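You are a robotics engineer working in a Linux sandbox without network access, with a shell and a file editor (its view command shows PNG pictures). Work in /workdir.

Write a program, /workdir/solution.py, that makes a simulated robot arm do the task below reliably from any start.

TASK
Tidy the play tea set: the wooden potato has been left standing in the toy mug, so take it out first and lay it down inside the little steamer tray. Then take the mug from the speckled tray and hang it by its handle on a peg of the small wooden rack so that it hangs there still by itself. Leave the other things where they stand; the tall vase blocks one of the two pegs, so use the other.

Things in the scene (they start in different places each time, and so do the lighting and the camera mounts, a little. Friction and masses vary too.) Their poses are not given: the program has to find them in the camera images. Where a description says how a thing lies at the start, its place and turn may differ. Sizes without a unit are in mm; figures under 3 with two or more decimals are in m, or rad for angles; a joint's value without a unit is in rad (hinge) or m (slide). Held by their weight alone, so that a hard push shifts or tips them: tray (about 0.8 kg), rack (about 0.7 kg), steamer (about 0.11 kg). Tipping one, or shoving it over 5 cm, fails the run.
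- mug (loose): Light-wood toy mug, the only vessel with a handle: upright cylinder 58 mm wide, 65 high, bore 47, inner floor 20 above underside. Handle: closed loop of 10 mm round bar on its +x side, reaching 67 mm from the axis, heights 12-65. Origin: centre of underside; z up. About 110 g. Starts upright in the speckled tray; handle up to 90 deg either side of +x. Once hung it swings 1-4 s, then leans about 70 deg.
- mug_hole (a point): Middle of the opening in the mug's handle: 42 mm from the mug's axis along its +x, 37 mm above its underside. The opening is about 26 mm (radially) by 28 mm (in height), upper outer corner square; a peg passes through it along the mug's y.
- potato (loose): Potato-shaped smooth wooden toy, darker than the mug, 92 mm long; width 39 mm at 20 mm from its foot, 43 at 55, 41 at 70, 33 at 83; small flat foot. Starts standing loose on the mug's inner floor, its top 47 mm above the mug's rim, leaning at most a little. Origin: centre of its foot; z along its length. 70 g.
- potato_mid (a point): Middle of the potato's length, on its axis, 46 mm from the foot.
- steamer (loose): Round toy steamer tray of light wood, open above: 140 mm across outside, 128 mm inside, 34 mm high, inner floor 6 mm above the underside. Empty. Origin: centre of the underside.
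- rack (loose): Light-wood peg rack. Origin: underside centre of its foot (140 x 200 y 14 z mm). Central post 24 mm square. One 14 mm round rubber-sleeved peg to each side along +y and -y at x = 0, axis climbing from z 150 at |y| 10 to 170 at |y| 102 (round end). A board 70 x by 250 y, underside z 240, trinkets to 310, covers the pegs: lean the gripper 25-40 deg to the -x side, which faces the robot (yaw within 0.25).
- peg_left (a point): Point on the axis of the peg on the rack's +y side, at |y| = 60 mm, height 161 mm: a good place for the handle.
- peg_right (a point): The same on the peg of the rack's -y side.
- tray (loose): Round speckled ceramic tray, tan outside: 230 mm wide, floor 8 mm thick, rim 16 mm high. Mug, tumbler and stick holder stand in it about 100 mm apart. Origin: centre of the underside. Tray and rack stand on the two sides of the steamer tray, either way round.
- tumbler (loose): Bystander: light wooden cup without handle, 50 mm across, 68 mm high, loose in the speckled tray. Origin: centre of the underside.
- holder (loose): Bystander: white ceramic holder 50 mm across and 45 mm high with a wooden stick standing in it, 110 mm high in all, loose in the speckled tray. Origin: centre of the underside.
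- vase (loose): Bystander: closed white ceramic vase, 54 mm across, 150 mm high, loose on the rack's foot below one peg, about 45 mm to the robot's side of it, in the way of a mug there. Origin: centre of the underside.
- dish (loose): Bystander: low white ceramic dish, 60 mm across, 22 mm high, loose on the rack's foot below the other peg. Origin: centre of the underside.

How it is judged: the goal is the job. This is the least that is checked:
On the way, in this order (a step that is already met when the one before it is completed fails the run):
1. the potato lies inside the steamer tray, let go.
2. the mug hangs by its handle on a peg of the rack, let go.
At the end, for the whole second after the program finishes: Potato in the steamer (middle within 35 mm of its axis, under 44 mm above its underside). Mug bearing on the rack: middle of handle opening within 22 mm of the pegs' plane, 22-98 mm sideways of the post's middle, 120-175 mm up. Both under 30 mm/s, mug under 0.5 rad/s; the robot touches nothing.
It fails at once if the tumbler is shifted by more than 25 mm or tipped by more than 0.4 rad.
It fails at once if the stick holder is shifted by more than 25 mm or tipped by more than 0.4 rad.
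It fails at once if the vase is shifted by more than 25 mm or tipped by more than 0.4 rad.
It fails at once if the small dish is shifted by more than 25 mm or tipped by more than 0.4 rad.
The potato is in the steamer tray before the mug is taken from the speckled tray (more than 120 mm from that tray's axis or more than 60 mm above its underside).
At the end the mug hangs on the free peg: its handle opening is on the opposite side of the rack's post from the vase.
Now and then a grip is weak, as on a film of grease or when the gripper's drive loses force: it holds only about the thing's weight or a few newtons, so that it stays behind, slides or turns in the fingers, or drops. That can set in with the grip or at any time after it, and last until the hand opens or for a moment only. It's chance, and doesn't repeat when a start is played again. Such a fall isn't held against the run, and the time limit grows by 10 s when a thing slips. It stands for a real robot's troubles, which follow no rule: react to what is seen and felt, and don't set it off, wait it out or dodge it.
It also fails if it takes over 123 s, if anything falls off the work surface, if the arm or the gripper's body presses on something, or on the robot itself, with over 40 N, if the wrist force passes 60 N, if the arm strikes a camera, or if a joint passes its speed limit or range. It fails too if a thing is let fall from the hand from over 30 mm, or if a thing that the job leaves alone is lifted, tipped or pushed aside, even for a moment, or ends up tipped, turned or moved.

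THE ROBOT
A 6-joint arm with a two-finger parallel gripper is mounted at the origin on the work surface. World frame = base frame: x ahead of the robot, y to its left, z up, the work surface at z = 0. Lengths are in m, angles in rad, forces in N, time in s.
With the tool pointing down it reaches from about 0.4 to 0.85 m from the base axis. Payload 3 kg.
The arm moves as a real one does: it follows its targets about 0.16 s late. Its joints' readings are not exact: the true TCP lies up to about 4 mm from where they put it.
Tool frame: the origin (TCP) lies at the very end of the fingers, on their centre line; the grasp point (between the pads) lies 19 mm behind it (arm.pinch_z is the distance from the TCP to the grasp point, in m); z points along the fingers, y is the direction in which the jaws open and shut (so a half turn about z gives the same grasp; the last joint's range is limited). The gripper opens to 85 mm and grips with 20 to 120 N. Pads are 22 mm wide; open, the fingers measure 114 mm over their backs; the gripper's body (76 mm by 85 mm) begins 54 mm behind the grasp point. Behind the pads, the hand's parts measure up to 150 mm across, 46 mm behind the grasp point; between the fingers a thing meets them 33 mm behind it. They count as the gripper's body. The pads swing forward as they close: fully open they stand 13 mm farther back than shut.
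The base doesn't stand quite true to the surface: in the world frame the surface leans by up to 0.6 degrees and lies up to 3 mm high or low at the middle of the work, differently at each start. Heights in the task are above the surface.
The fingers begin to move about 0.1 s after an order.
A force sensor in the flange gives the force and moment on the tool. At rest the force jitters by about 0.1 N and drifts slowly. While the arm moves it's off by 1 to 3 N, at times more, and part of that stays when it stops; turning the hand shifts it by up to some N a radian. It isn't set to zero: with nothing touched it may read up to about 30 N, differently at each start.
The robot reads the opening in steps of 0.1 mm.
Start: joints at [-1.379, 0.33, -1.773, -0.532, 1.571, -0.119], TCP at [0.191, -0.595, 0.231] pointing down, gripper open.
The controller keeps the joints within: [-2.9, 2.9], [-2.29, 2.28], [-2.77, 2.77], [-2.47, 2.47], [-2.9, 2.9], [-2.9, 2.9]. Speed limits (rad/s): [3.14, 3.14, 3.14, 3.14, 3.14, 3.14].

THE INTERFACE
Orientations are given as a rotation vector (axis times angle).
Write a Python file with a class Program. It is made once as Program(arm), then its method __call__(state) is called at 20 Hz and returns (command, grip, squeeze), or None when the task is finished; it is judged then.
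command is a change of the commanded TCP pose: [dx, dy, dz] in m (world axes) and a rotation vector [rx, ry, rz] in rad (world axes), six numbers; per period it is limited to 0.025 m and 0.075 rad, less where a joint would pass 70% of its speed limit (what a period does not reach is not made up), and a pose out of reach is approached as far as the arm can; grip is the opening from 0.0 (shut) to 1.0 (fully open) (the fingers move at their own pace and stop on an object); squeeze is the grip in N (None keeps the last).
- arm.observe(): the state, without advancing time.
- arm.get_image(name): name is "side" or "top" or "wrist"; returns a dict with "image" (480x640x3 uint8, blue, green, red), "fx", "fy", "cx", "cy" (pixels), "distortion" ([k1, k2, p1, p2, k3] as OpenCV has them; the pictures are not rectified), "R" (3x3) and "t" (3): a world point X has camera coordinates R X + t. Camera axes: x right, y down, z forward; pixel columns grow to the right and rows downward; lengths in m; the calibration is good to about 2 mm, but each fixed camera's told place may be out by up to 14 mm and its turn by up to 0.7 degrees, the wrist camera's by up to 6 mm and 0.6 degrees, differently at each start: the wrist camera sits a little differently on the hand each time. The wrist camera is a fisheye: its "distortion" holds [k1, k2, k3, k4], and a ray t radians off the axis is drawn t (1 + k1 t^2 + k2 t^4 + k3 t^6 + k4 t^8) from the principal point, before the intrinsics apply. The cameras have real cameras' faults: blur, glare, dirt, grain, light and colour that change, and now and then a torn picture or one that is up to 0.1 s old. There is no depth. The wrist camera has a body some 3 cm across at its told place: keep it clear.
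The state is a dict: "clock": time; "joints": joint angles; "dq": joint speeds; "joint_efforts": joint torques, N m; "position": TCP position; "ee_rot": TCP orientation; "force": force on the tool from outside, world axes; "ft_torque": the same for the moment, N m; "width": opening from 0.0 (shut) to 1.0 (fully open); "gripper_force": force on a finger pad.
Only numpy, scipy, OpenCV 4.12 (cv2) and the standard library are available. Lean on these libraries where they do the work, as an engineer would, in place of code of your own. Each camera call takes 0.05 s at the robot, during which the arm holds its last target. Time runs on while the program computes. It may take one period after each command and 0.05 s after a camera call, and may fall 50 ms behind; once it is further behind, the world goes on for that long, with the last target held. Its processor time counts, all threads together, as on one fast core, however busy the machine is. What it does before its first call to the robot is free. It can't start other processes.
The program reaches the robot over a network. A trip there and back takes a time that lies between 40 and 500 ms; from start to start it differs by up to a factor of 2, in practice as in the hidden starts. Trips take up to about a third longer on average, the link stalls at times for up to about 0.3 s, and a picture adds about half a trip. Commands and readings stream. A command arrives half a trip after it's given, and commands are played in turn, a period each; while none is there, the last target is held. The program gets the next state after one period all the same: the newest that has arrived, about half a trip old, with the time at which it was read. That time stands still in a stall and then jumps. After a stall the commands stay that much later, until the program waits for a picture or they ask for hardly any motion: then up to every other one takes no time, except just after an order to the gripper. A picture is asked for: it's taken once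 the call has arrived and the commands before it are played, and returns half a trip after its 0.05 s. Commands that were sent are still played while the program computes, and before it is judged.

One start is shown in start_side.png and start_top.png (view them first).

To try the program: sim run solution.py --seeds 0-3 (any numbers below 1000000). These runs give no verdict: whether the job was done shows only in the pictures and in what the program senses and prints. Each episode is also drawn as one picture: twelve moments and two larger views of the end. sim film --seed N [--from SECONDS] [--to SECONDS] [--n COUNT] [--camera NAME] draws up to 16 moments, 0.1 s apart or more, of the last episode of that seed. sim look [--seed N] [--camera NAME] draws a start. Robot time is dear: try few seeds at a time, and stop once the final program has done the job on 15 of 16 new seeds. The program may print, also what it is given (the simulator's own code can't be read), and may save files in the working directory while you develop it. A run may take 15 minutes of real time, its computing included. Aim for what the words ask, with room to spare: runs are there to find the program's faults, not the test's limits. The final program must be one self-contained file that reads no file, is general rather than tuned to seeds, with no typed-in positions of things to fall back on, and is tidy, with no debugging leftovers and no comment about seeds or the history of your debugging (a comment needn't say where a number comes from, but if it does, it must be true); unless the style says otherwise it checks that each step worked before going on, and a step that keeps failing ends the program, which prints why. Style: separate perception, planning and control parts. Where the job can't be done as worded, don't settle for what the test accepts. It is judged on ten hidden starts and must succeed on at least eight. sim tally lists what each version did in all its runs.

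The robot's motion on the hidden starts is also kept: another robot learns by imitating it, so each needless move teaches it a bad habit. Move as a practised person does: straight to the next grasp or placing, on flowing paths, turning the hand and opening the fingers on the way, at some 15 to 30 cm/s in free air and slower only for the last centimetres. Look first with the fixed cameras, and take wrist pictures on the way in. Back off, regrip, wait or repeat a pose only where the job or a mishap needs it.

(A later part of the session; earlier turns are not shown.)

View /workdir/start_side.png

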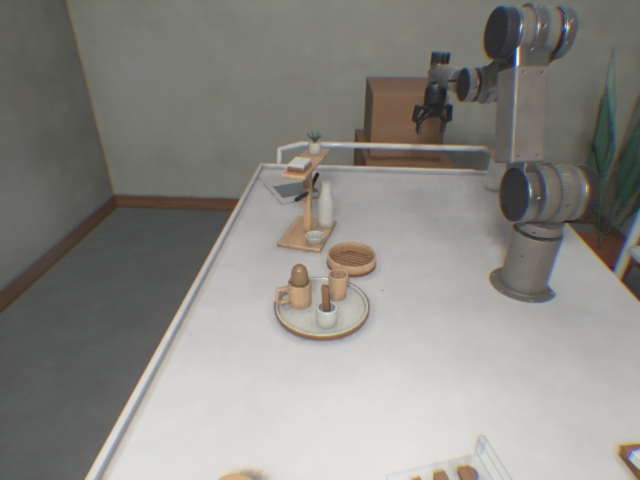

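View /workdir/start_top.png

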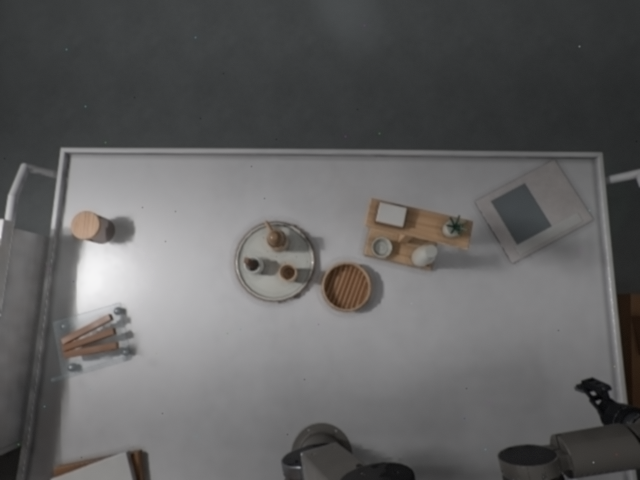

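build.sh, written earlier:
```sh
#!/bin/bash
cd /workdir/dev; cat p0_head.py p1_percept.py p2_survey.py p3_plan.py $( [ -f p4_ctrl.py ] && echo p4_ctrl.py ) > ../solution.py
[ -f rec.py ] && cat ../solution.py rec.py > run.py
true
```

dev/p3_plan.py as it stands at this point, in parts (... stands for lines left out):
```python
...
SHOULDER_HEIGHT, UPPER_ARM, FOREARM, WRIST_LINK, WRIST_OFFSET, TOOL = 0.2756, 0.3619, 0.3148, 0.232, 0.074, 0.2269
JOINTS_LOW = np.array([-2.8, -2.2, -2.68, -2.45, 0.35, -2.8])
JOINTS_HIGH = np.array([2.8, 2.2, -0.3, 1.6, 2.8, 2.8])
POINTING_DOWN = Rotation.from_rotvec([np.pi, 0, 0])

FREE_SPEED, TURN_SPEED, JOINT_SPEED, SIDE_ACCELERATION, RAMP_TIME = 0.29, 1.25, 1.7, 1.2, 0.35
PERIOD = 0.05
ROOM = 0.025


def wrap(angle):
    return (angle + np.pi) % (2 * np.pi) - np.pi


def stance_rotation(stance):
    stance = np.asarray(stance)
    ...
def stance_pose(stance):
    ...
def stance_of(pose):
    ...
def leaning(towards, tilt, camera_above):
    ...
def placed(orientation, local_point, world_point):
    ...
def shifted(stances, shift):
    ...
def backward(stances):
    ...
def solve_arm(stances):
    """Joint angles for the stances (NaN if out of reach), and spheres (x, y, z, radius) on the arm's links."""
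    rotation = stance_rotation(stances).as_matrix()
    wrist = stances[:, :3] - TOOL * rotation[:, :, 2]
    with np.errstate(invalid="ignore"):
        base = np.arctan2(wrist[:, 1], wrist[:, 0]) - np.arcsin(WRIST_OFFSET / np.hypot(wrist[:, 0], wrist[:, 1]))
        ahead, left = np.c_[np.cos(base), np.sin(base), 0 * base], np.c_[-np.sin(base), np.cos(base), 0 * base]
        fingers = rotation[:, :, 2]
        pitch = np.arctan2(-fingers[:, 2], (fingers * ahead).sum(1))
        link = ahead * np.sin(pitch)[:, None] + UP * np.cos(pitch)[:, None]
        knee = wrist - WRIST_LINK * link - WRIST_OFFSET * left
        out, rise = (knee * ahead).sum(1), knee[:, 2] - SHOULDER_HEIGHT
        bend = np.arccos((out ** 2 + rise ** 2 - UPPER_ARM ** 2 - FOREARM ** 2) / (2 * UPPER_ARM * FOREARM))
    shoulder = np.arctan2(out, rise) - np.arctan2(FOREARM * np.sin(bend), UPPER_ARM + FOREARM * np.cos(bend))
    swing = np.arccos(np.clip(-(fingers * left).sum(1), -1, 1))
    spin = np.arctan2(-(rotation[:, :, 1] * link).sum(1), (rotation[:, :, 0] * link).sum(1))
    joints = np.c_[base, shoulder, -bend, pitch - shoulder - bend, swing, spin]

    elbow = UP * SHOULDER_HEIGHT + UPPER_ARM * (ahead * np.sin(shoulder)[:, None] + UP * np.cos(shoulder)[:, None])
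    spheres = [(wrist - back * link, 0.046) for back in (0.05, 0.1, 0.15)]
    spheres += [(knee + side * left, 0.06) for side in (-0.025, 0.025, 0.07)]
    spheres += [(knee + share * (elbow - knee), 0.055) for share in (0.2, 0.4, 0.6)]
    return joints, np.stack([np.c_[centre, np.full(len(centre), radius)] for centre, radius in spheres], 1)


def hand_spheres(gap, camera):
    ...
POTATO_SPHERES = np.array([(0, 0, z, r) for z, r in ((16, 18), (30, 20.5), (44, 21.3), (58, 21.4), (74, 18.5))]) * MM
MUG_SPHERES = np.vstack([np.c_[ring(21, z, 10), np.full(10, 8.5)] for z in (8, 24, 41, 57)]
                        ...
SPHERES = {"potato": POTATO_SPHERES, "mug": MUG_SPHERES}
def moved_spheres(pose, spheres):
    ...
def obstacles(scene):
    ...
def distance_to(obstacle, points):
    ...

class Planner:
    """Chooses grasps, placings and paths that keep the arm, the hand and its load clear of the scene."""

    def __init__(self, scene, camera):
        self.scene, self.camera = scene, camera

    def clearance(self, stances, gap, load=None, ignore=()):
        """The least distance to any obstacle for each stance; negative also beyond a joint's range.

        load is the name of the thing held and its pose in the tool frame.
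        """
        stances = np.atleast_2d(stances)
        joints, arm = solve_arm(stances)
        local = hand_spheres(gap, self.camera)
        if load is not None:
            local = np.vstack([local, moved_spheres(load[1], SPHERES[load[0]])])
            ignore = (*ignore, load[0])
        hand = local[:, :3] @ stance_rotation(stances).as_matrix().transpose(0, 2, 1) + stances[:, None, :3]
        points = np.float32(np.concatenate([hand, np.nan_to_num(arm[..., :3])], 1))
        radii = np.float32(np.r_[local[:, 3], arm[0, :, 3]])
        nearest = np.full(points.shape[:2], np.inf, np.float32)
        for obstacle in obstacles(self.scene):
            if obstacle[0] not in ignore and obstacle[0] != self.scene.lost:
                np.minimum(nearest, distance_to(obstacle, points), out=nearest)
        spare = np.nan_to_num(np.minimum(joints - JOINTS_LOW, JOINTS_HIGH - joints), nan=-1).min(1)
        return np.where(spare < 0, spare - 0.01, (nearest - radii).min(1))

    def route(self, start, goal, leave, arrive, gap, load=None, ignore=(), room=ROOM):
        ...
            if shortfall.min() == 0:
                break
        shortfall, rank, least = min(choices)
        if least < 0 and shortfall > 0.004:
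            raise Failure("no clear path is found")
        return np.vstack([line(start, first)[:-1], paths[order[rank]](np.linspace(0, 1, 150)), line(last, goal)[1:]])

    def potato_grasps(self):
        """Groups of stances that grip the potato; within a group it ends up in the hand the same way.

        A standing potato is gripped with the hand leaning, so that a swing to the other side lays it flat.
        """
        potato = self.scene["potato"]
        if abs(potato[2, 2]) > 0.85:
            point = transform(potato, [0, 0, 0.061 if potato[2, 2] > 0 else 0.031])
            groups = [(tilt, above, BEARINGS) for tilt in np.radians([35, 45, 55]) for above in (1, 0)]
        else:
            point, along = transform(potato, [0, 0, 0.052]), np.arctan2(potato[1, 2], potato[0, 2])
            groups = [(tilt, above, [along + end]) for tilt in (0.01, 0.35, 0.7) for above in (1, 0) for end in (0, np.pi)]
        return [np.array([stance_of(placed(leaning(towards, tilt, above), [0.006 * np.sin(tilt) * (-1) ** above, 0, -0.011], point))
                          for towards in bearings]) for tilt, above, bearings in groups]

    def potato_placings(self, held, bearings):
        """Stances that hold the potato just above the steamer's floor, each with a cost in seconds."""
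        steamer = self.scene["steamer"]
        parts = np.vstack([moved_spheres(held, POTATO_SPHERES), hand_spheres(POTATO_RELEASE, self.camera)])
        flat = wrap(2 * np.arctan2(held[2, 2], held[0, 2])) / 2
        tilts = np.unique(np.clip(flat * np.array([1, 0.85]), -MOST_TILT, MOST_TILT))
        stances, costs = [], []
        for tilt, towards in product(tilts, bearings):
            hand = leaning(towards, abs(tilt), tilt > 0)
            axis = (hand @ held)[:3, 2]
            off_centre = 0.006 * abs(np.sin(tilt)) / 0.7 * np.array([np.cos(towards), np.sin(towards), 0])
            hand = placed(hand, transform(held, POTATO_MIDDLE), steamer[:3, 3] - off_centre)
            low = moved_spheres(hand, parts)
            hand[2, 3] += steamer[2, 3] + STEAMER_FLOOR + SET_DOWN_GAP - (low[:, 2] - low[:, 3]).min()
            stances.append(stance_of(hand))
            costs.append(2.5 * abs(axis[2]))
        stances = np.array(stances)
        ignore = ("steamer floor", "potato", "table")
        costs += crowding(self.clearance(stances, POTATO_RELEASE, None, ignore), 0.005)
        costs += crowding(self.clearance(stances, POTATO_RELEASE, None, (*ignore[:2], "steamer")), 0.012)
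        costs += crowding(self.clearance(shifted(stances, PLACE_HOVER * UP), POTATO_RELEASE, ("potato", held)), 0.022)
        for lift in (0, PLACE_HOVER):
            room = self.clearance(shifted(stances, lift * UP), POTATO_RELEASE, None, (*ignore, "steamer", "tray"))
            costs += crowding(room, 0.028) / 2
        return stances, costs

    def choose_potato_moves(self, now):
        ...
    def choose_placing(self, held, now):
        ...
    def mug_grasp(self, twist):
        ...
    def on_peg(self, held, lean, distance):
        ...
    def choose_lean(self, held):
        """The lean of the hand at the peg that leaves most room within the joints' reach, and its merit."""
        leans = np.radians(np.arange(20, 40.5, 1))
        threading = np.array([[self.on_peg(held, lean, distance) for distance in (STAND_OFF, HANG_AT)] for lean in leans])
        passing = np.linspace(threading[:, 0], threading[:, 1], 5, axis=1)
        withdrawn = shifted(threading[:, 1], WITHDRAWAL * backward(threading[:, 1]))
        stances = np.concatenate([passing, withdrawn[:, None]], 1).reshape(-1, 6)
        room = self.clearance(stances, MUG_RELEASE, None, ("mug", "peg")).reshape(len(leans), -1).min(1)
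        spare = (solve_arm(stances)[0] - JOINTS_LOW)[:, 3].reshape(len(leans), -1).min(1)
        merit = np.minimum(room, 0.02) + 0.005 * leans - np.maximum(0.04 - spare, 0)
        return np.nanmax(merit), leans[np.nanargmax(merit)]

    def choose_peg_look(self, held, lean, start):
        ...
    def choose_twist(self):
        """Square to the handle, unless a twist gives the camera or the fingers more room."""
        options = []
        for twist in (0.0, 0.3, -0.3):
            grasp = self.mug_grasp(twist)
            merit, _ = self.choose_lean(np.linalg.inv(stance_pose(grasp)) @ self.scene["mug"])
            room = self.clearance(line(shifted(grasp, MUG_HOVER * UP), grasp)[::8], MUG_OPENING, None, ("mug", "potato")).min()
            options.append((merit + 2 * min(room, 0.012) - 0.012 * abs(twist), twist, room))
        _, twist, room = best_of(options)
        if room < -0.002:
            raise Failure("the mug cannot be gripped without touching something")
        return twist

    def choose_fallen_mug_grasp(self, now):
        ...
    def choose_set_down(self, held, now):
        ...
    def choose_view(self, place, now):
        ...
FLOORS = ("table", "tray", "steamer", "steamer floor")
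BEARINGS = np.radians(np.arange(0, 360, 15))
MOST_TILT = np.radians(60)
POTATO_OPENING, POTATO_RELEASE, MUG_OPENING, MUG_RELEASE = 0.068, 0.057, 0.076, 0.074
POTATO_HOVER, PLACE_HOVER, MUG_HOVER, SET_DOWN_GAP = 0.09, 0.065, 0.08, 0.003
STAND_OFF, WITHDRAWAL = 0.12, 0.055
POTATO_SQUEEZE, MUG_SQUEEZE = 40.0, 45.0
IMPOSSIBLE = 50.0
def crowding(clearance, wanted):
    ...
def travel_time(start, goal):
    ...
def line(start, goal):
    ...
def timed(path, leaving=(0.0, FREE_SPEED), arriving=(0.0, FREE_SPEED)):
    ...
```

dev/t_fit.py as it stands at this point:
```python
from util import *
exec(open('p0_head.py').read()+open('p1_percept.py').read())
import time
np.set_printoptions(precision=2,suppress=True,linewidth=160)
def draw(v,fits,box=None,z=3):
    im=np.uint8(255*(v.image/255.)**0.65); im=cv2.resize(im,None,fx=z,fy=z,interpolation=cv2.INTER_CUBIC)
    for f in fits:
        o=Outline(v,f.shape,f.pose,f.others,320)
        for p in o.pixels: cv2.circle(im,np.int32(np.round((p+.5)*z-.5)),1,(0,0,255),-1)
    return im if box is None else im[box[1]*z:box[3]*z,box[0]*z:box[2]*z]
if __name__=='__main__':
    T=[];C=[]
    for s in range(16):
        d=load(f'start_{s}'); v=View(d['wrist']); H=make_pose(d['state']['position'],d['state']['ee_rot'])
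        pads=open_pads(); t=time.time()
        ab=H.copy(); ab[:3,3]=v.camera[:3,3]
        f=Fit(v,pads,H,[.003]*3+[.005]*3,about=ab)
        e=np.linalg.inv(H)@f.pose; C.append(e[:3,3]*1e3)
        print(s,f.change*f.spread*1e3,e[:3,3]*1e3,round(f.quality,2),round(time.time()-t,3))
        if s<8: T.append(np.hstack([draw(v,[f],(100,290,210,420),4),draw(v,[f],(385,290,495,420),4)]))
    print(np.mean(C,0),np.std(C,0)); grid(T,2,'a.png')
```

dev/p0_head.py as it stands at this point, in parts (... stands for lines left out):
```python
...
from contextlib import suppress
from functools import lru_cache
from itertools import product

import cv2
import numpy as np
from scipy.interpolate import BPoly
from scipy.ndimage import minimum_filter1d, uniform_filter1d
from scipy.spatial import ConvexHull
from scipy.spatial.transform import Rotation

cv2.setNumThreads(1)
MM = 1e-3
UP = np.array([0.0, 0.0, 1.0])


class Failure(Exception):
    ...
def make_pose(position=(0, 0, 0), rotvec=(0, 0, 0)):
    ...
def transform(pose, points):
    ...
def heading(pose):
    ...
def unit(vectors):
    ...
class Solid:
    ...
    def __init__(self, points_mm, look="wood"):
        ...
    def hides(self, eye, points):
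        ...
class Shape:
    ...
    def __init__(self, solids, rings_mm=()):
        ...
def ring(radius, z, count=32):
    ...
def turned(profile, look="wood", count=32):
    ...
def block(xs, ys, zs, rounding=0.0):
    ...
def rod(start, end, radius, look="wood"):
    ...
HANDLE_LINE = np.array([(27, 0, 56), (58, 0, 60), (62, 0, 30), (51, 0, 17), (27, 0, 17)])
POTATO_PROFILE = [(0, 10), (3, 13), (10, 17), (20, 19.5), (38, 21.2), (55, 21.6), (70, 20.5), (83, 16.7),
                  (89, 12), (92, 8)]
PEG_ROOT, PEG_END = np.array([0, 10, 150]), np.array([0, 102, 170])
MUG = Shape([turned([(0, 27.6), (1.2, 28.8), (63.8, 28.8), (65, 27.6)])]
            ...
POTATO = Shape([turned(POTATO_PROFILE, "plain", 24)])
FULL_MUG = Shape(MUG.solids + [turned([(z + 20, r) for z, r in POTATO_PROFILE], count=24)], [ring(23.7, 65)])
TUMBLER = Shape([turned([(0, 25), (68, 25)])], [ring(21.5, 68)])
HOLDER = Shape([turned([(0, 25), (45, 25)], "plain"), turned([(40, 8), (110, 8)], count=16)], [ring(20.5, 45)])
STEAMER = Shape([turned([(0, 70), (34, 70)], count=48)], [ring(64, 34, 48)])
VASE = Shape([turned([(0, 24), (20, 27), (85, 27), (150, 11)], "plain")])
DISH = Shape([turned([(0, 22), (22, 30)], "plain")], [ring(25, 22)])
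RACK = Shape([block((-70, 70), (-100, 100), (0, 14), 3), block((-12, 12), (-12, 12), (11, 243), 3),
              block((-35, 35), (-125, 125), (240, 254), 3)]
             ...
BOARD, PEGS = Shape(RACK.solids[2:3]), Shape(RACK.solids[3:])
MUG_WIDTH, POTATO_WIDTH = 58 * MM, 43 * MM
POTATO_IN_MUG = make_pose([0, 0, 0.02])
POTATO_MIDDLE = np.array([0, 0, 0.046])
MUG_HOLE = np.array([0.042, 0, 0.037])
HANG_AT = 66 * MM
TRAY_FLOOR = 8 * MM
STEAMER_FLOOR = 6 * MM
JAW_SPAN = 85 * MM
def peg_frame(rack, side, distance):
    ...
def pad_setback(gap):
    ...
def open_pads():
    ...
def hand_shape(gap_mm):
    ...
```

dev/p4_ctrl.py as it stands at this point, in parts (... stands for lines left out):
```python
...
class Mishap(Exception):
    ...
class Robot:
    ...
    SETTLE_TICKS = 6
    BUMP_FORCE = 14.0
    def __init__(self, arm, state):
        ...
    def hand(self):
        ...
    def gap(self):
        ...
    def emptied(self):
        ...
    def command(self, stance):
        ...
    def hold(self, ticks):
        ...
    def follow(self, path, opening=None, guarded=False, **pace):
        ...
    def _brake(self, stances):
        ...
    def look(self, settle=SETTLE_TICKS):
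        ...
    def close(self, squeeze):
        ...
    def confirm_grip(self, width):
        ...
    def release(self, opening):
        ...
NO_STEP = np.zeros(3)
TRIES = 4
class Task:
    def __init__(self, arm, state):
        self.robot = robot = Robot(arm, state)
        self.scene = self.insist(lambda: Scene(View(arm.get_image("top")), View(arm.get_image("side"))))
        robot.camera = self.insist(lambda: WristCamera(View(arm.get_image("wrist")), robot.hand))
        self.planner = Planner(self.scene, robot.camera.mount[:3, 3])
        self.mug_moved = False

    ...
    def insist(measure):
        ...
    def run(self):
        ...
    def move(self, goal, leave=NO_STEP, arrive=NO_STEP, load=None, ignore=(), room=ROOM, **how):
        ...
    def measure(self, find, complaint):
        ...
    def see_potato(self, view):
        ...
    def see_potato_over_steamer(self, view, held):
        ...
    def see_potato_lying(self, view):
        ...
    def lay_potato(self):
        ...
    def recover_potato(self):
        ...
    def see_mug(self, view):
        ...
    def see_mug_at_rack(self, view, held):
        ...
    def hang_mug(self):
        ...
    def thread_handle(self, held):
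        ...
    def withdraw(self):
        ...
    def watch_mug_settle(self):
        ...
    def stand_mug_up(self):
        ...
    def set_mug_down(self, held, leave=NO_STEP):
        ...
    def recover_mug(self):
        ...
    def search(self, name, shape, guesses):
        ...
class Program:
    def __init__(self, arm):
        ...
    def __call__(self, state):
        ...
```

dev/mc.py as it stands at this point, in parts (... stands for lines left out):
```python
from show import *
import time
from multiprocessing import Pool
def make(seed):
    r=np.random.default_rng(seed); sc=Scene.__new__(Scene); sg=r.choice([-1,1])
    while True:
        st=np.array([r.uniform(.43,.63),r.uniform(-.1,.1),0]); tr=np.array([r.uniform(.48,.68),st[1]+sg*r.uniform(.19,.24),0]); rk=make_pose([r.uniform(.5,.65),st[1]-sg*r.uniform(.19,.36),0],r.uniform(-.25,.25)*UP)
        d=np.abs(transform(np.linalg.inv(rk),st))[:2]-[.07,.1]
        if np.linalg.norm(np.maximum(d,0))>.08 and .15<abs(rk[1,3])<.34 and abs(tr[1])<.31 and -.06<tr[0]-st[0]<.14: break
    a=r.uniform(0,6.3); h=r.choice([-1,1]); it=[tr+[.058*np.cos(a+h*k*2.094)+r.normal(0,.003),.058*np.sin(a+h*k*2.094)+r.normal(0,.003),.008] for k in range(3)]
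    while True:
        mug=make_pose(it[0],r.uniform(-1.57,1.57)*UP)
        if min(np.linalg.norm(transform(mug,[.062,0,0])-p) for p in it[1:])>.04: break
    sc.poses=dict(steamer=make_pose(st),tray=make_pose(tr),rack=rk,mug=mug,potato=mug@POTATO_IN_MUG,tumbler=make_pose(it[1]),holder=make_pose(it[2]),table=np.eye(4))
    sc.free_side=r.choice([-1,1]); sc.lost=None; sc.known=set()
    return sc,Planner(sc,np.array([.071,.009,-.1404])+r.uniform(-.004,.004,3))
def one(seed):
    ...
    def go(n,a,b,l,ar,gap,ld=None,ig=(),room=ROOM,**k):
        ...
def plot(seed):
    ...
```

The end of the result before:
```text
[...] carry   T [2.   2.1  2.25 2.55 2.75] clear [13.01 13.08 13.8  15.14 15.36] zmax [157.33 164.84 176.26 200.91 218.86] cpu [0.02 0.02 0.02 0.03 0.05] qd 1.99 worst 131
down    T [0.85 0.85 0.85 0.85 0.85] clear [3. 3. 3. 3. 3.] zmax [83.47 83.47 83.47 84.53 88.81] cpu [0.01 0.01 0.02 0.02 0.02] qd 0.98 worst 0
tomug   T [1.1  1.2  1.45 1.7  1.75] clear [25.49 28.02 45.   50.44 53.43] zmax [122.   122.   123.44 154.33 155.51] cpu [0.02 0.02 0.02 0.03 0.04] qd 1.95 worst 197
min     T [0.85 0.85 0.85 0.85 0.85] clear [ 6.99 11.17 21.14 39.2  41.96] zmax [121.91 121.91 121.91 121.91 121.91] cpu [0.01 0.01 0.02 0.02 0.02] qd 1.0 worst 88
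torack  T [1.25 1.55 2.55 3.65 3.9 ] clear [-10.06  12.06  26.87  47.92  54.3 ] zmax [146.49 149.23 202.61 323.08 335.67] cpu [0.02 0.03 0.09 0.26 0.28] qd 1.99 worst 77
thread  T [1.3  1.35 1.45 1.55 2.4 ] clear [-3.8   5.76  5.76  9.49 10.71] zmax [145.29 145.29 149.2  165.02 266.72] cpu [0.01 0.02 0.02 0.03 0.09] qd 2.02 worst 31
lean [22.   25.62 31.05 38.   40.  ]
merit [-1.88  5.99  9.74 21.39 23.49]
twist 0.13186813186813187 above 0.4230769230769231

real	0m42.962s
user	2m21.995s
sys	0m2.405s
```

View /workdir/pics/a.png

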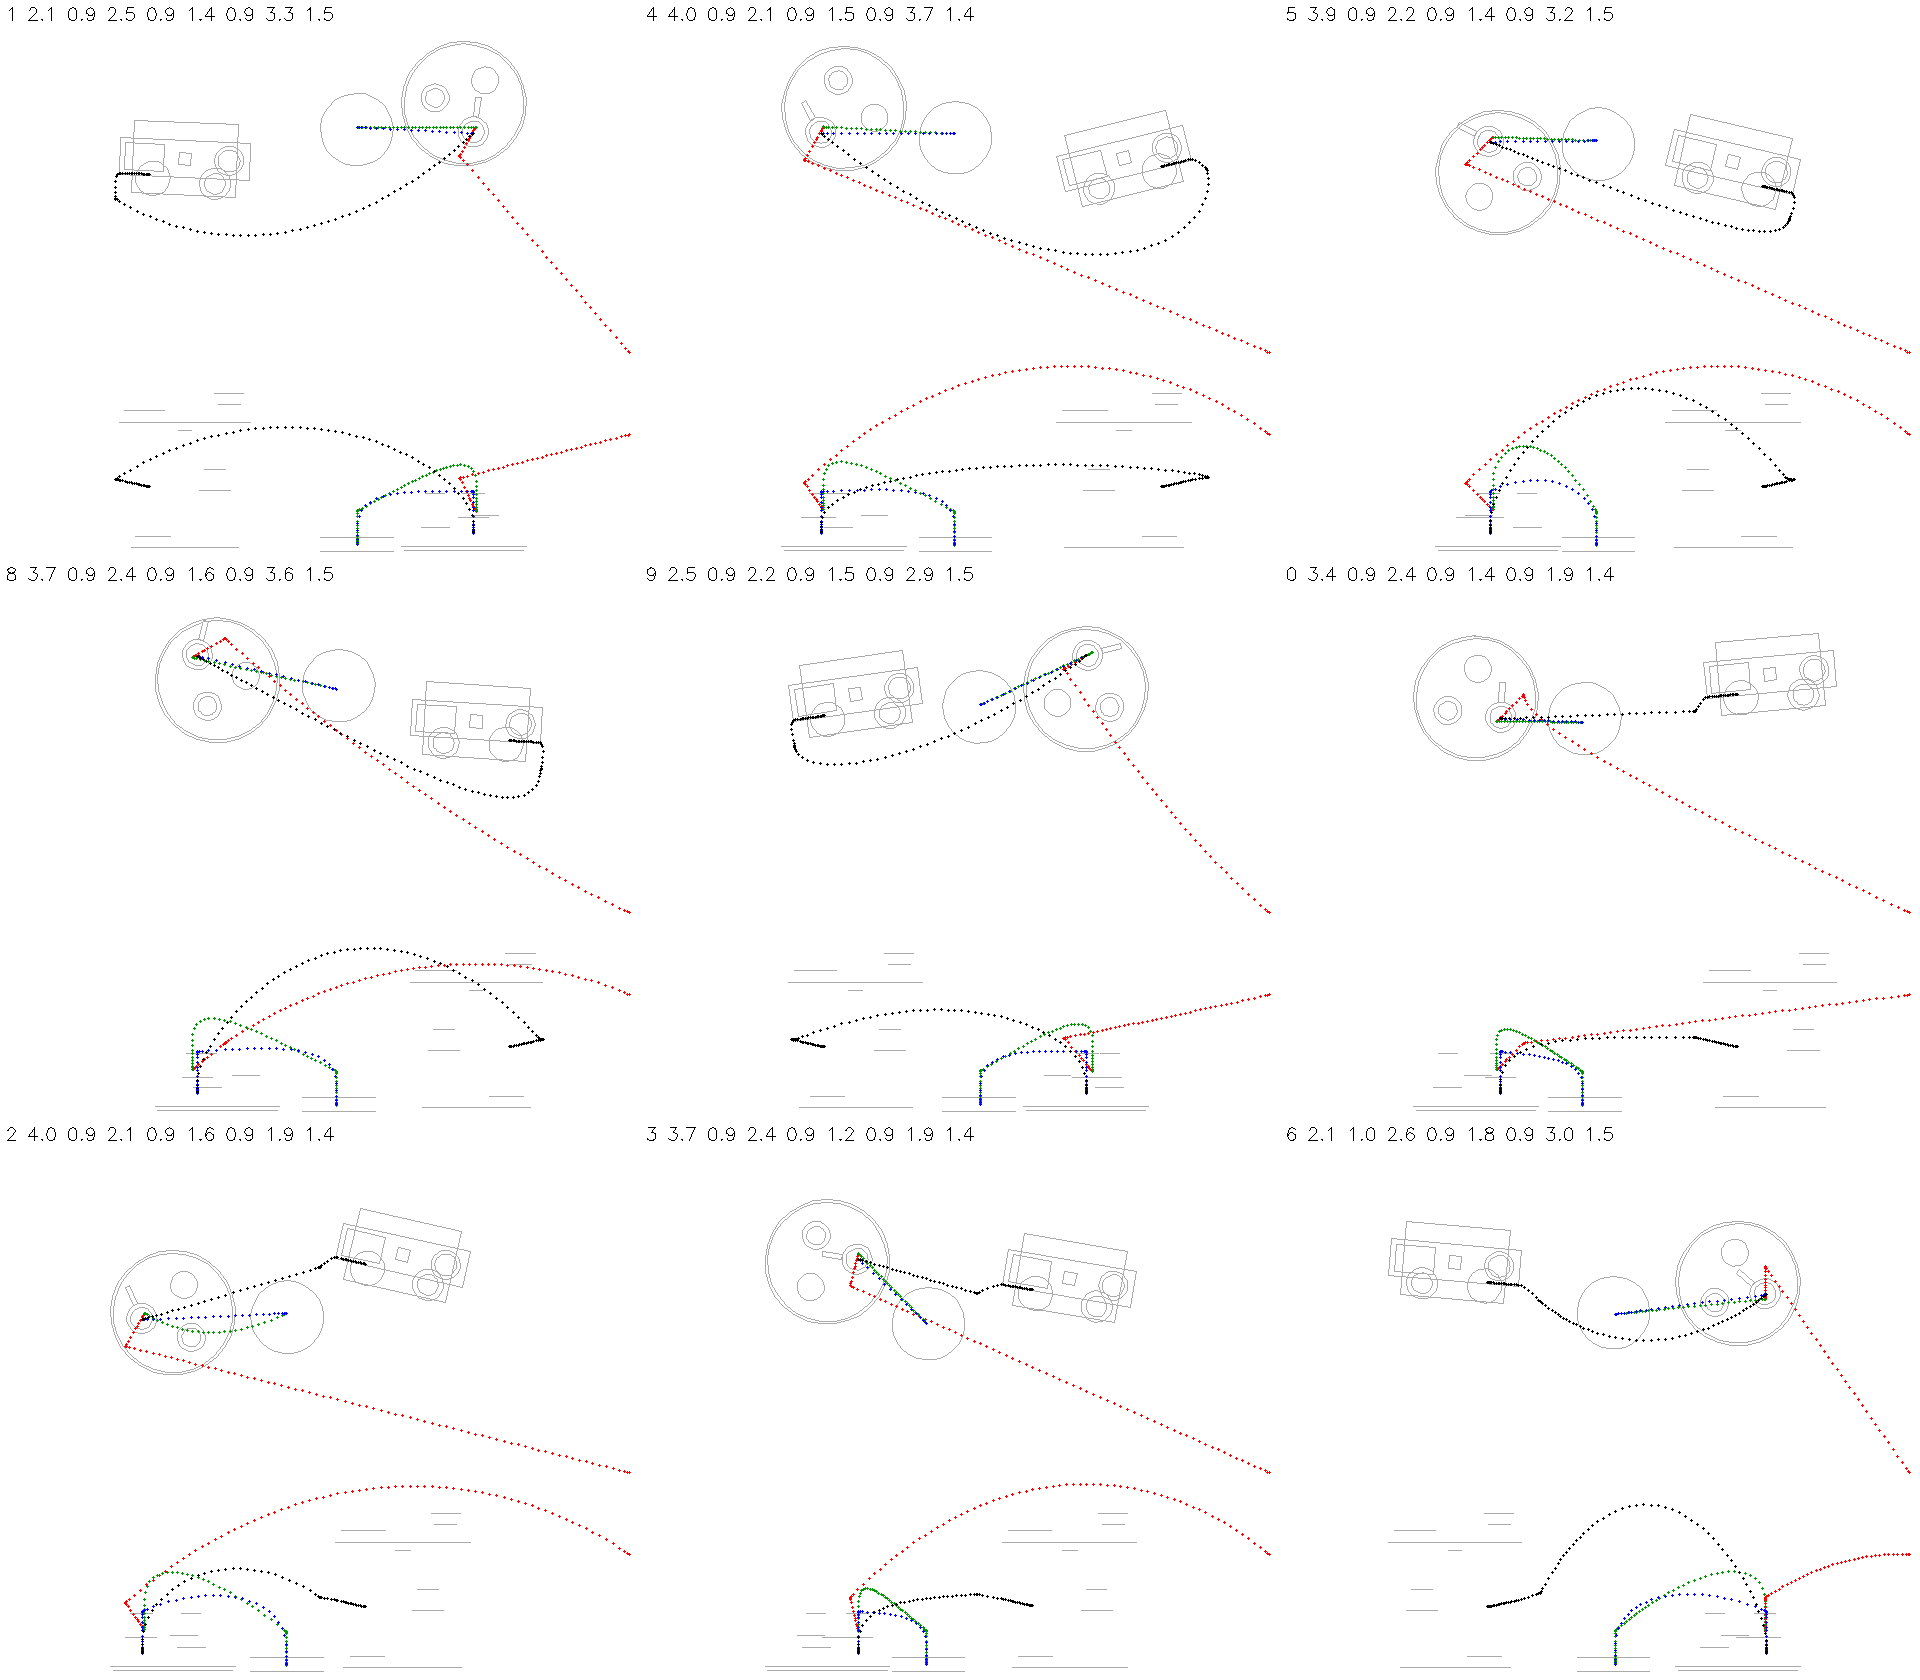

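```bash
cd /workdir/dev; python3 - <<'E'
s=open('p3_plan.py').read()
a=s.index("    def clearance("); b=s.index("    def potato_grasps")
s=s[:a]+'''    def margins(self, stances, gap, load=None, ignore=()):
        """For each stance: the least distance to any obstacle, and the least angle to a joint's limit.

        load is the name of the thing held and its pose in the tool frame.
        """
        stances = np.atleast_2d(stances)
        joints, arm = solve_arm(stances)
        local = hand_spheres(gap, self.camera)
        if load is not None:
            local = np.vstack([local, moved_spheres(load[1], SPHERES[load[0]])])
            ignore = (*ignore, load[0])
        hand = local[:, :3] @ stance_rotation(stances).as_matrix().transpose(0, 2, 1) + stances[:, None, :3]
        points = np.float32(np.concatenate([hand, arm[..., :3]], 1))
        radii = np.float32(np.r_[local[:, 3], arm[0, :, 3]])
        nearest = np.min([distance_to(obstacle, points) for obstacle in obstacles(self.scene)
                          if obstacle[0] not in (*ignore, self.scene.lost)], 0)
        return (nearest - radii).min(1).astype(float), np.minimum(joints - JOINTS_LOW, JOINTS_HIGH - joints).min(1)

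    def clearance(self, stances, gap, load=None, ignore=()):
        """The least distance to any obstacle for each stance; negative also beyond a joint's range."""
        distance, spare = self.margins(stances, gap, load, ignore)
        return np.where(spare < 0, spare - 0.01, distance)

    def route(self, start, goal, leave, arrive, gap, load=None, ignore=(), room=ROOM):
        """A short, smooth path that keeps `room` from everything, or less close to its ends.

        leave and arrive are straight pieces: from the start, and from the goal back to where that piece
        begins. Between them runs a Bezier curve whose inner control points are found by least squares.
        """
        first, last = shifted(start, leave), shifted(goal, arrive)
        reach = min(0.2 * np.linalg.norm((last - first)[:3]), 0.045)
        controls = np.linspace(shifted(first, reach * unit(leave)), shifted(last, reach * unit(arrive)), 8)
        controls[[0, -1]] = first, last
        free = np.arange(1, 7)
        for index, end, piece in ((1, first, leave), (6, last, arrive)):
            if np.any(piece):
                controls[index], free = shifted(end, reach * unit(piece)), free[free != index]

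        basis = BPoly(np.eye(8)[:, None], [0, 1])
        blend = basis(np.linspace(0, 1, 38)[1:-1])
        at_ends = np.array(self.margins([first, last], gap, load, ignore))
        bends = np.vstack([np.diff(np.eye(8), axis=0), 0.7 * np.diff(np.eye(8), 2, axis=0)])
        seconds = 1 / np.repeat([FREE_SPEED, TURN_SPEED], 3)

        def shortfalls(stances):
            """Missing distance and missing joint range, the latter scaled to count like a distance."""
            distance, spare = self.margins(stances, gap, load, ignore)
            from_ends = np.linalg.norm(stances[:, None, :3] - np.array([first[:3], last[:3]]), axis=-1)
            wanted = np.minimum(room, (at_ends[0] - 0.002 + 0.2 * from_ends).min(1))
            wanted_spare = np.minimum(0.06, (at_ends[1] - 0.005 + from_ends).min(1))
            return np.maximum([wanted - distance, 0.1 * (wanted_spare - spare)], 0)

        def filled(values):
            points = controls.copy()
            points[free] = values.reshape(-1, 6)
            return points

        def residuals(values):
            points = filled(values)
            return np.r_[(bends @ points * seconds).ravel(), STIFFNESS * shortfalls(blend @ points).ravel()]

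        def jacobian(values):
            stances = blend @ filled(values)
            here = shortfalls(stances)
            slope, tight = np.zeros((*here.shape, 6)), here.any(0)
            if tight.any():
                nudged = shortfalls((stances[tight, None] + 2e-4 * np.eye(6)).reshape(-1, 6)).reshape(2, -1, 6)
                slope[:, tight] = (nudged - here[:, tight, None]) / 2e-4
            pushes = STIFFNESS * slope[:, :, None, :] * blend[:, free, None]
            return np.vstack([np.kron(bends[:, free], np.diag(seconds)), pushes.reshape(here.size, -1)])

        starts = [controls[free].ravel()]
        if shortfalls(blend @ controls).any():
            inward = -self.scene["rack"][:3, 0]
            starts = sorted(((shifted(controls[free], rise * UP + pull * inward) * [1, 1, 1, lean, lean, 1]).ravel()
                             for rise, pull, lean in product((0.02, 0.12), (0, 0.1, 0.2), (1, 0.3))),
                            key=lambda values: np.linalg.norm(residuals(values)))
        best = None
        for values in starts[:4]:
            result = least_squares(residuals, values, jacobian, x_scale=0.03 * np.tile([1, 1, 1, 4, 4, 4], len(free)),
                                   ftol=0.005, max_nfev=25)
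            if best is None or result.cost < best.cost:
                best = result
            if shortfalls(blend @ filled(best.x)).max() < 0.2 * room:
                break
        curve = basis(np.linspace(0, 1, 150)) @ filled(best.x)
        distance, spare = self.margins(curve[::3], gap, load, ignore)
        if distance.min() < min(0.002, at_ends[0].min() - 0.003) or spare.min() < min(0, at_ends[1].min()) - 0.012:
            raise Failure("no clear path is found")
        return np.vstack([line(start, first)[:-1], curve, line(last, goal)[1:]])

'''+s[b:]
s=s.replace("ROOM = 0.025\n","ROOM = 0.025\nSTIFFNESS = 60.0\n")
s=s.replace('''    with np.errstate(invalid="ignore"):
''','')
a=s.index("        base = np.arctan2(wrist"); b=s.index("    shoulder = np.arctan2(out")
s=s[:a]+''.join(l[4:]+'\n' for l in s[a:b].splitlines())+s[b:]
s=s.replace("np.arcsin(WRIST_OFFSET / np.hypot(wrist[:, 0], wrist[:, 1]))","np.arcsin(WRIST_OFFSET / np.maximum(np.hypot(wrist[:, 0], wrist[:, 1]), WRIST_OFFSET))")
s=s.replace("np.arccos((out ** 2 + rise ** 2 - UPPER_ARM ** 2 - FOREARM ** 2) / (2 * UPPER_ARM * FOREARM))","np.arccos(np.clip((out ** 2 + rise ** 2 - UPPER_ARM ** 2 - FOREARM ** 2) / (2 * UPPER_ARM * FOREARM), -1, 1))")
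s=s.replace("Joint angles for the stances (NaN if out of reach)","Joint angles for the stances (beyond the limits if out of reach)")
s=s.replace('''        room = self.clearance(stances, MUG_RELEASE, None, ("mug", "peg")).reshape(len(leans), -1).min(1)
        spare = (solve_arm(stances)[0] - JOINTS_LOW)[:, 3].reshape(len(leans), -1).min(1)
        merit = np.minimum(room, 0.02) + 0.005 * leans - np.maximum(0.04 - spare, 0)
        return np.nanmax(merit), leans[np.nanargmax(merit)]''','''        room, spare = np.reshape(self.margins(stances, MUG_RELEASE, None, ("mug", "peg")), (2, len(leans), -1)).min(2)
        merit = np.minimum(room, 0.02) + 0.005 * leans - 0.2 * np.maximum(0.04 - spare, 0) - (spare < 0)
        return merit.max(), leans[np.argmax(merit)]''')
s=s.replace("costs.append(2.5 * abs(axis[2]))","costs.append(2.5 * abs(axis[2]) + 0.4 * (tilt < 0))")
s=s.replace('each with a cost in seconds."""','each with a cost in seconds.\n\n        Lying flat costs least, and so does a camera above the hand, which sees the potato lengthwise.\n        """')
open('p3_plan.py','w').write(s)
s=open('p0_head.py').read().replace("minimum_filter1d, uniform_filter1d\n","minimum_filter1d\nfrom scipy.optimize import least_squares\n"); open('p0_head.py','w').write(s)
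E
./build.sh; export OMP_NUM_THREADS=1 OPENBLAS_NUM_THREADS=1; time python3 mc.py 200
```

View /workdir/pics/a.png

```text
hover   T [1.6  1.85 3.23 3.95 4.05] clear [ 42.66  43.49  45.    89.06 112.16] zmax [230.76 230.81 230.97 298.63 340.17] cpu [0.01 0.02 0.1  0.16 0.2 ] qd 1.72 worst 150
in      T [0.85 0.85 0.85 0.95 1.  ] clear [ 3.86 10.05 12.81 12.81 12.81] zmax [137.78 137.79 137.88 147.54 155.15] cpu [0.02 0.02 0.03 0.03 0.11] qd 1.53 worst 137
carry   T [2.   2.1  2.3  2.55 2.75] clear [13.04 13.26 13.96 14.29 14.55] zmax [157.07 164.5  171.51 190.32 199.15] cpu [0.02 0.02 0.03 0.11 0.13] qd 1.77 worst 108
down    T [0.85 0.85 0.85 0.85 0.9 ] clear [3. 3. 3. 3. 3.] zmax [82.68 82.68 82.68 84.46 88.02] cpu [0.02 0.02 0.03 0.03 0.16] qd 1.16 worst 0
tomug   T [1.1  1.2  1.45 1.65 1.75] clear [24.35 24.74 42.78 50.91 52.9 ] zmax [122.   122.   122.   137.84 144.49] cpu [0.02 0.02 0.03 0.13 0.22] qd 1.77 worst 91
min     T [0.85 0.85 0.85 0.85 0.85] clear [ 6.99 11.38 21.27 39.66 41.96] zmax [121.1 121.1 121.1 121.1 121.1] cpu [0.02 0.02 0.02 0.03 0.04] qd 1.08 worst 88
torack  T [1.25 1.5  2.2  3.3  3.85] clear [16.23 21.74 24.22 47.9  52.2 ] zmax [144.86 148.48 171.64 249.42 377.37] cpu [0.02 0.03 0.15 0.25 0.57] qd 1.74 worst 52
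thread  T [1.2  1.35 1.45 1.5  1.65] clear [-15.09   4.     5.76   9.39   9.86] zmax [145.2  145.2  149.1  164.9  176.71] cpu [0.02 0.03 0.03 0.15 0.33] qd 1.81 worst 111
lean [20.   22.98 29.95 38.   40.  ]
merit [-18.4   -1.52   6.48  21.18  23.49]
twist 0.135 above 0.77

real	0m53.433s
user	2m55.607s
sys	0m1.062s
```

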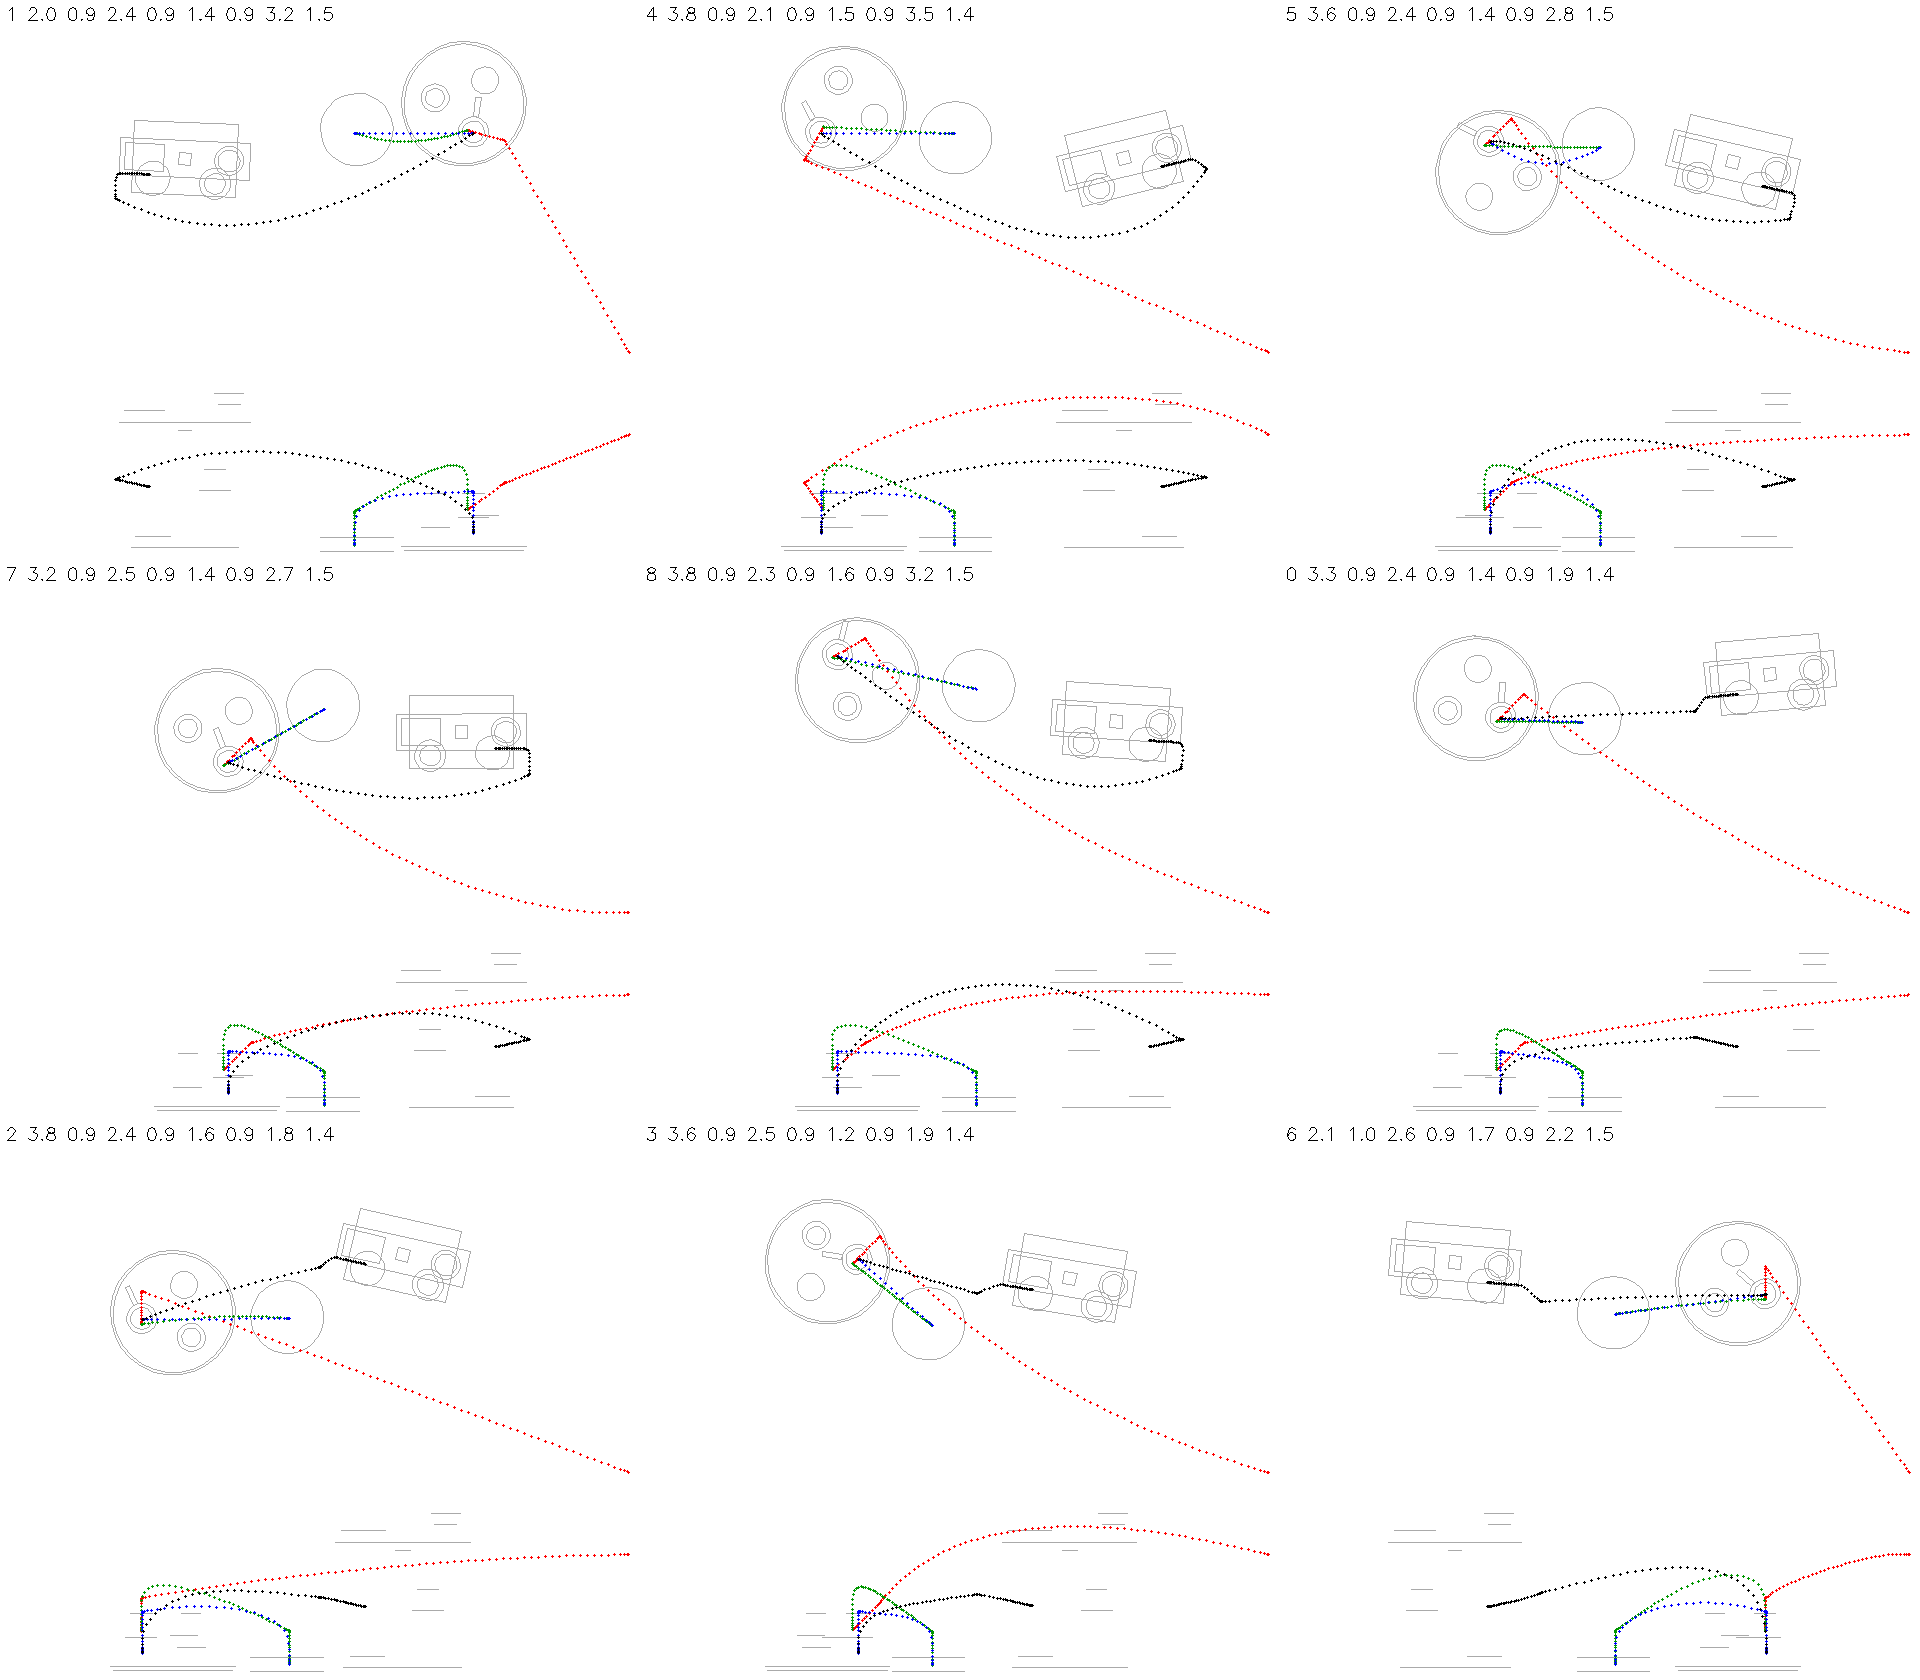

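```bash
cd /workdir/dev; python3 - <<'E'
s=open('p3_plan.py').read()
s=s.replace("for twist in (0.0, 0.3, -0.3):","for twist in (0.0, 0.3, -0.3, 0.55, -0.55):").replace('MUG_RELEASE, None, ("mug", "peg")), (2','MUG_RELEASE, None, ("mug",)), (2')
s=s.replace("leans = np.radians(np.arange(20, 40.5, 1))","leans = np.radians(np.arange(22, 41, 1.5))").replace("threading[:, 1], 5, axis=1)","threading[:, 1], 4, axis=1)")
s=s.replace("options.append((merit + 2 * min(room, 0.012) - 0.012 * abs(twist), twist, room))","options.append((merit + 2 * min(room, 0.012) - 0.012 * abs(twist), twist, room))\n            if merit > 0.02 and room > 0.012:\n                break")
open('p3_plan.py','w').write(s)
s=open('p4_ctrl.py').read().replace("robot.camera.mount[:3, 3])","robot.camera.told[:3, 3])"); open('p4_ctrl.py','w').write(s)
s=open('mc.py').read().replace("+r.uniform(-.004,.004,3)",""); open('mc.py','w').write(s)
E
./build.sh; cat > t_lean.py <<'E'
from mc import *
sc,P=make(3)
for x in (.5,.53,.56):
  for y in (.15,.2,-.15):
    for yaw in (-.25,0,.25):
        sc.poses['rack']=make_pose([x,y,0],yaw*UP); sc.free_side=-np.sign(y); sc.poses['steamer']=make_pose([.45,-y*.4,0])
        for k in ('tray','mug','tumbler','holder','potato'): sc.poses[k]=make_pose([.55+.1*(k=='holder')-.1*(k=='tumbler'),-np.sign(y)*.3,.008])
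        tw=P.choose_twist(); hm=np.linalg.inv(stance_pose(P.mug_grasp(tw)))@sc['mug']; m,l=P.choose_lean(hm)
        e,f=(P.on_peg(hm,l,d) for d in (STAND_OFF,HANG_AT)); w=shifted(f,WITHDRAWAL*backward(f)); d,sp=P.margins(np.array([e,(e+f)/2,f,w]),MUG_RELEASE,None,('mug',))
        print(x,y,yaw,'tw',tw,'lean',round(np.degrees(l)),d*1e3,sp)
E
python3 t_lean.py
```

```text
0.5 0.15 -0.25 tw 0.0 lean 26 [-7.95 -3.33 -5.67 -3.53] [-0.11 -0.07 -0.03 -0.1 ]
0.5 0.15 0 tw -0.55 lean 22 [-7.46 -7.46 -7.06  2.37] [-0.03 -0.01  0.   -0.04]
0.5 0.15 0.25 tw -0.55 lean 22 [-7.46 -7.46 -7.06  6.59] [ 0.07  0.05  0.04 -0.  ]
0.5 0.2 -0.25 tw 0.0 lean 30 [ 0.97  3.13  1.13 10.78] [-0.07 -0.02  0.03 -0.06]
0.5 0.2 0 tw 0.0 lean 31 [13.31  6.37  4.5   4.37] [-0.07 -0.06 -0.03 -0.07]
0.5 0.2 0.25 tw -0.55 lean 22 [-7.46 -7.46 -7.06  6.59] [0.09 0.08 0.08 0.03]
0.5 -0.15 -0.25 tw -0.55 lean 22 [-4.81 -7.46 -7.06  6.59] [0.08 0.06 0.05 0.  ]
0.5 -0.15 0 tw 0.0 lean 22 [ 2.54  2.56  3.72 -1.76] [-0.03 -0.02 -0.01 -0.05]
0.5 -0.15 0.25 tw 0.0 lean 22 [-6.52  2.56  3.72 -4.94] [-0.11 -0.07 -0.03 -0.04]
0.53 0.15 -0.25 tw -0.55 lean 22 [-7.46 -7.46 -7.06  6.59] [0.   0.04 0.08 0.04]
0.53 0.15 0 tw -0.3 lean 25 [-0.    0.02 -4.17 21.06] [0.06 0.07 0.09 0.01]
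0.53 0.15 0.25 tw -0.3 lean 32 [ 8.94 10.13 12.5  26.95] [0.14 0.11 0.06 0.  ]
0.53 0.2 -0.25 tw 0.0 lean 31 [13.31  6.37  4.5  35.87] [0.02 0.07 0.12 0.02]
0.53 0.2 0 tw 0.0 lean 32 [15.17  9.61  7.85 30.38] [0.01 0.02 0.04 0.01]
0.53 0.2 0.25 tw 0.0 lean 32 [15.17  9.61  7.85 37.79] [0.16 0.11 0.08 0.04]
0.53 -0.15 -0.25 tw 0.0 lean 32 [15.17 16.28 12.94 30.09] [0.12 0.07 0.03 0.01]
0.53 -0.15 0 tw 0.0 lean 22 [ 2.54  2.56  3.72 24.24] [0.07 0.07 0.09 0.04]
0.53 -0.15 0.25 tw 0.0 lean 22 [ 2.54  2.56  3.72 17.72] [-0.01  0.02  0.06  0.04]
0.56 0.15 -0.25 tw 0.0 lean 32 [15.17  9.61  7.85 43.99] [0.04 0.08 0.13 0.06]
0.56 0.15 0 tw 0.0 lean 34 [17.06 12.83 11.21 43.28] [0.04 0.03 0.03 0.06]
0.56 0.15 0.25 tw 0.0 lean 36 [18.96 16.04 14.6  48.3 ] [0.17 0.11 0.06 0.09]
0.56 0.2 -0.25 tw 0.0 lean 34 [17.06 12.83 11.21 46.14] [0.06 0.11 0.18 0.11]
0.56 0.2 0 tw 0.0 lean 34 [17.06 12.83 11.21 46.14] [0.07 0.08 0.09 0.1 ]
0.56 0.2 0.25 tw 0.0 lean 37 [20.88 19.22 18.01 50.48] [0.09 0.06 0.03 0.04]
0.56 -0.15 -0.25 tw 0.0 lean 36 [18.96 20.26 17.8  48.3 ] [0.12 0.07 0.04 0.07]
0.56 -0.15 0 tw 0.0 lean 34 [17.06 18.17 15.29 38.08] [0.06 0.06 0.07 0.04]
0.56 -0.15 0.25 tw 0.0 lean 34 [17.06 18.17 15.29 30.2 ] [0.05 0.08 0.12 0.01]
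```

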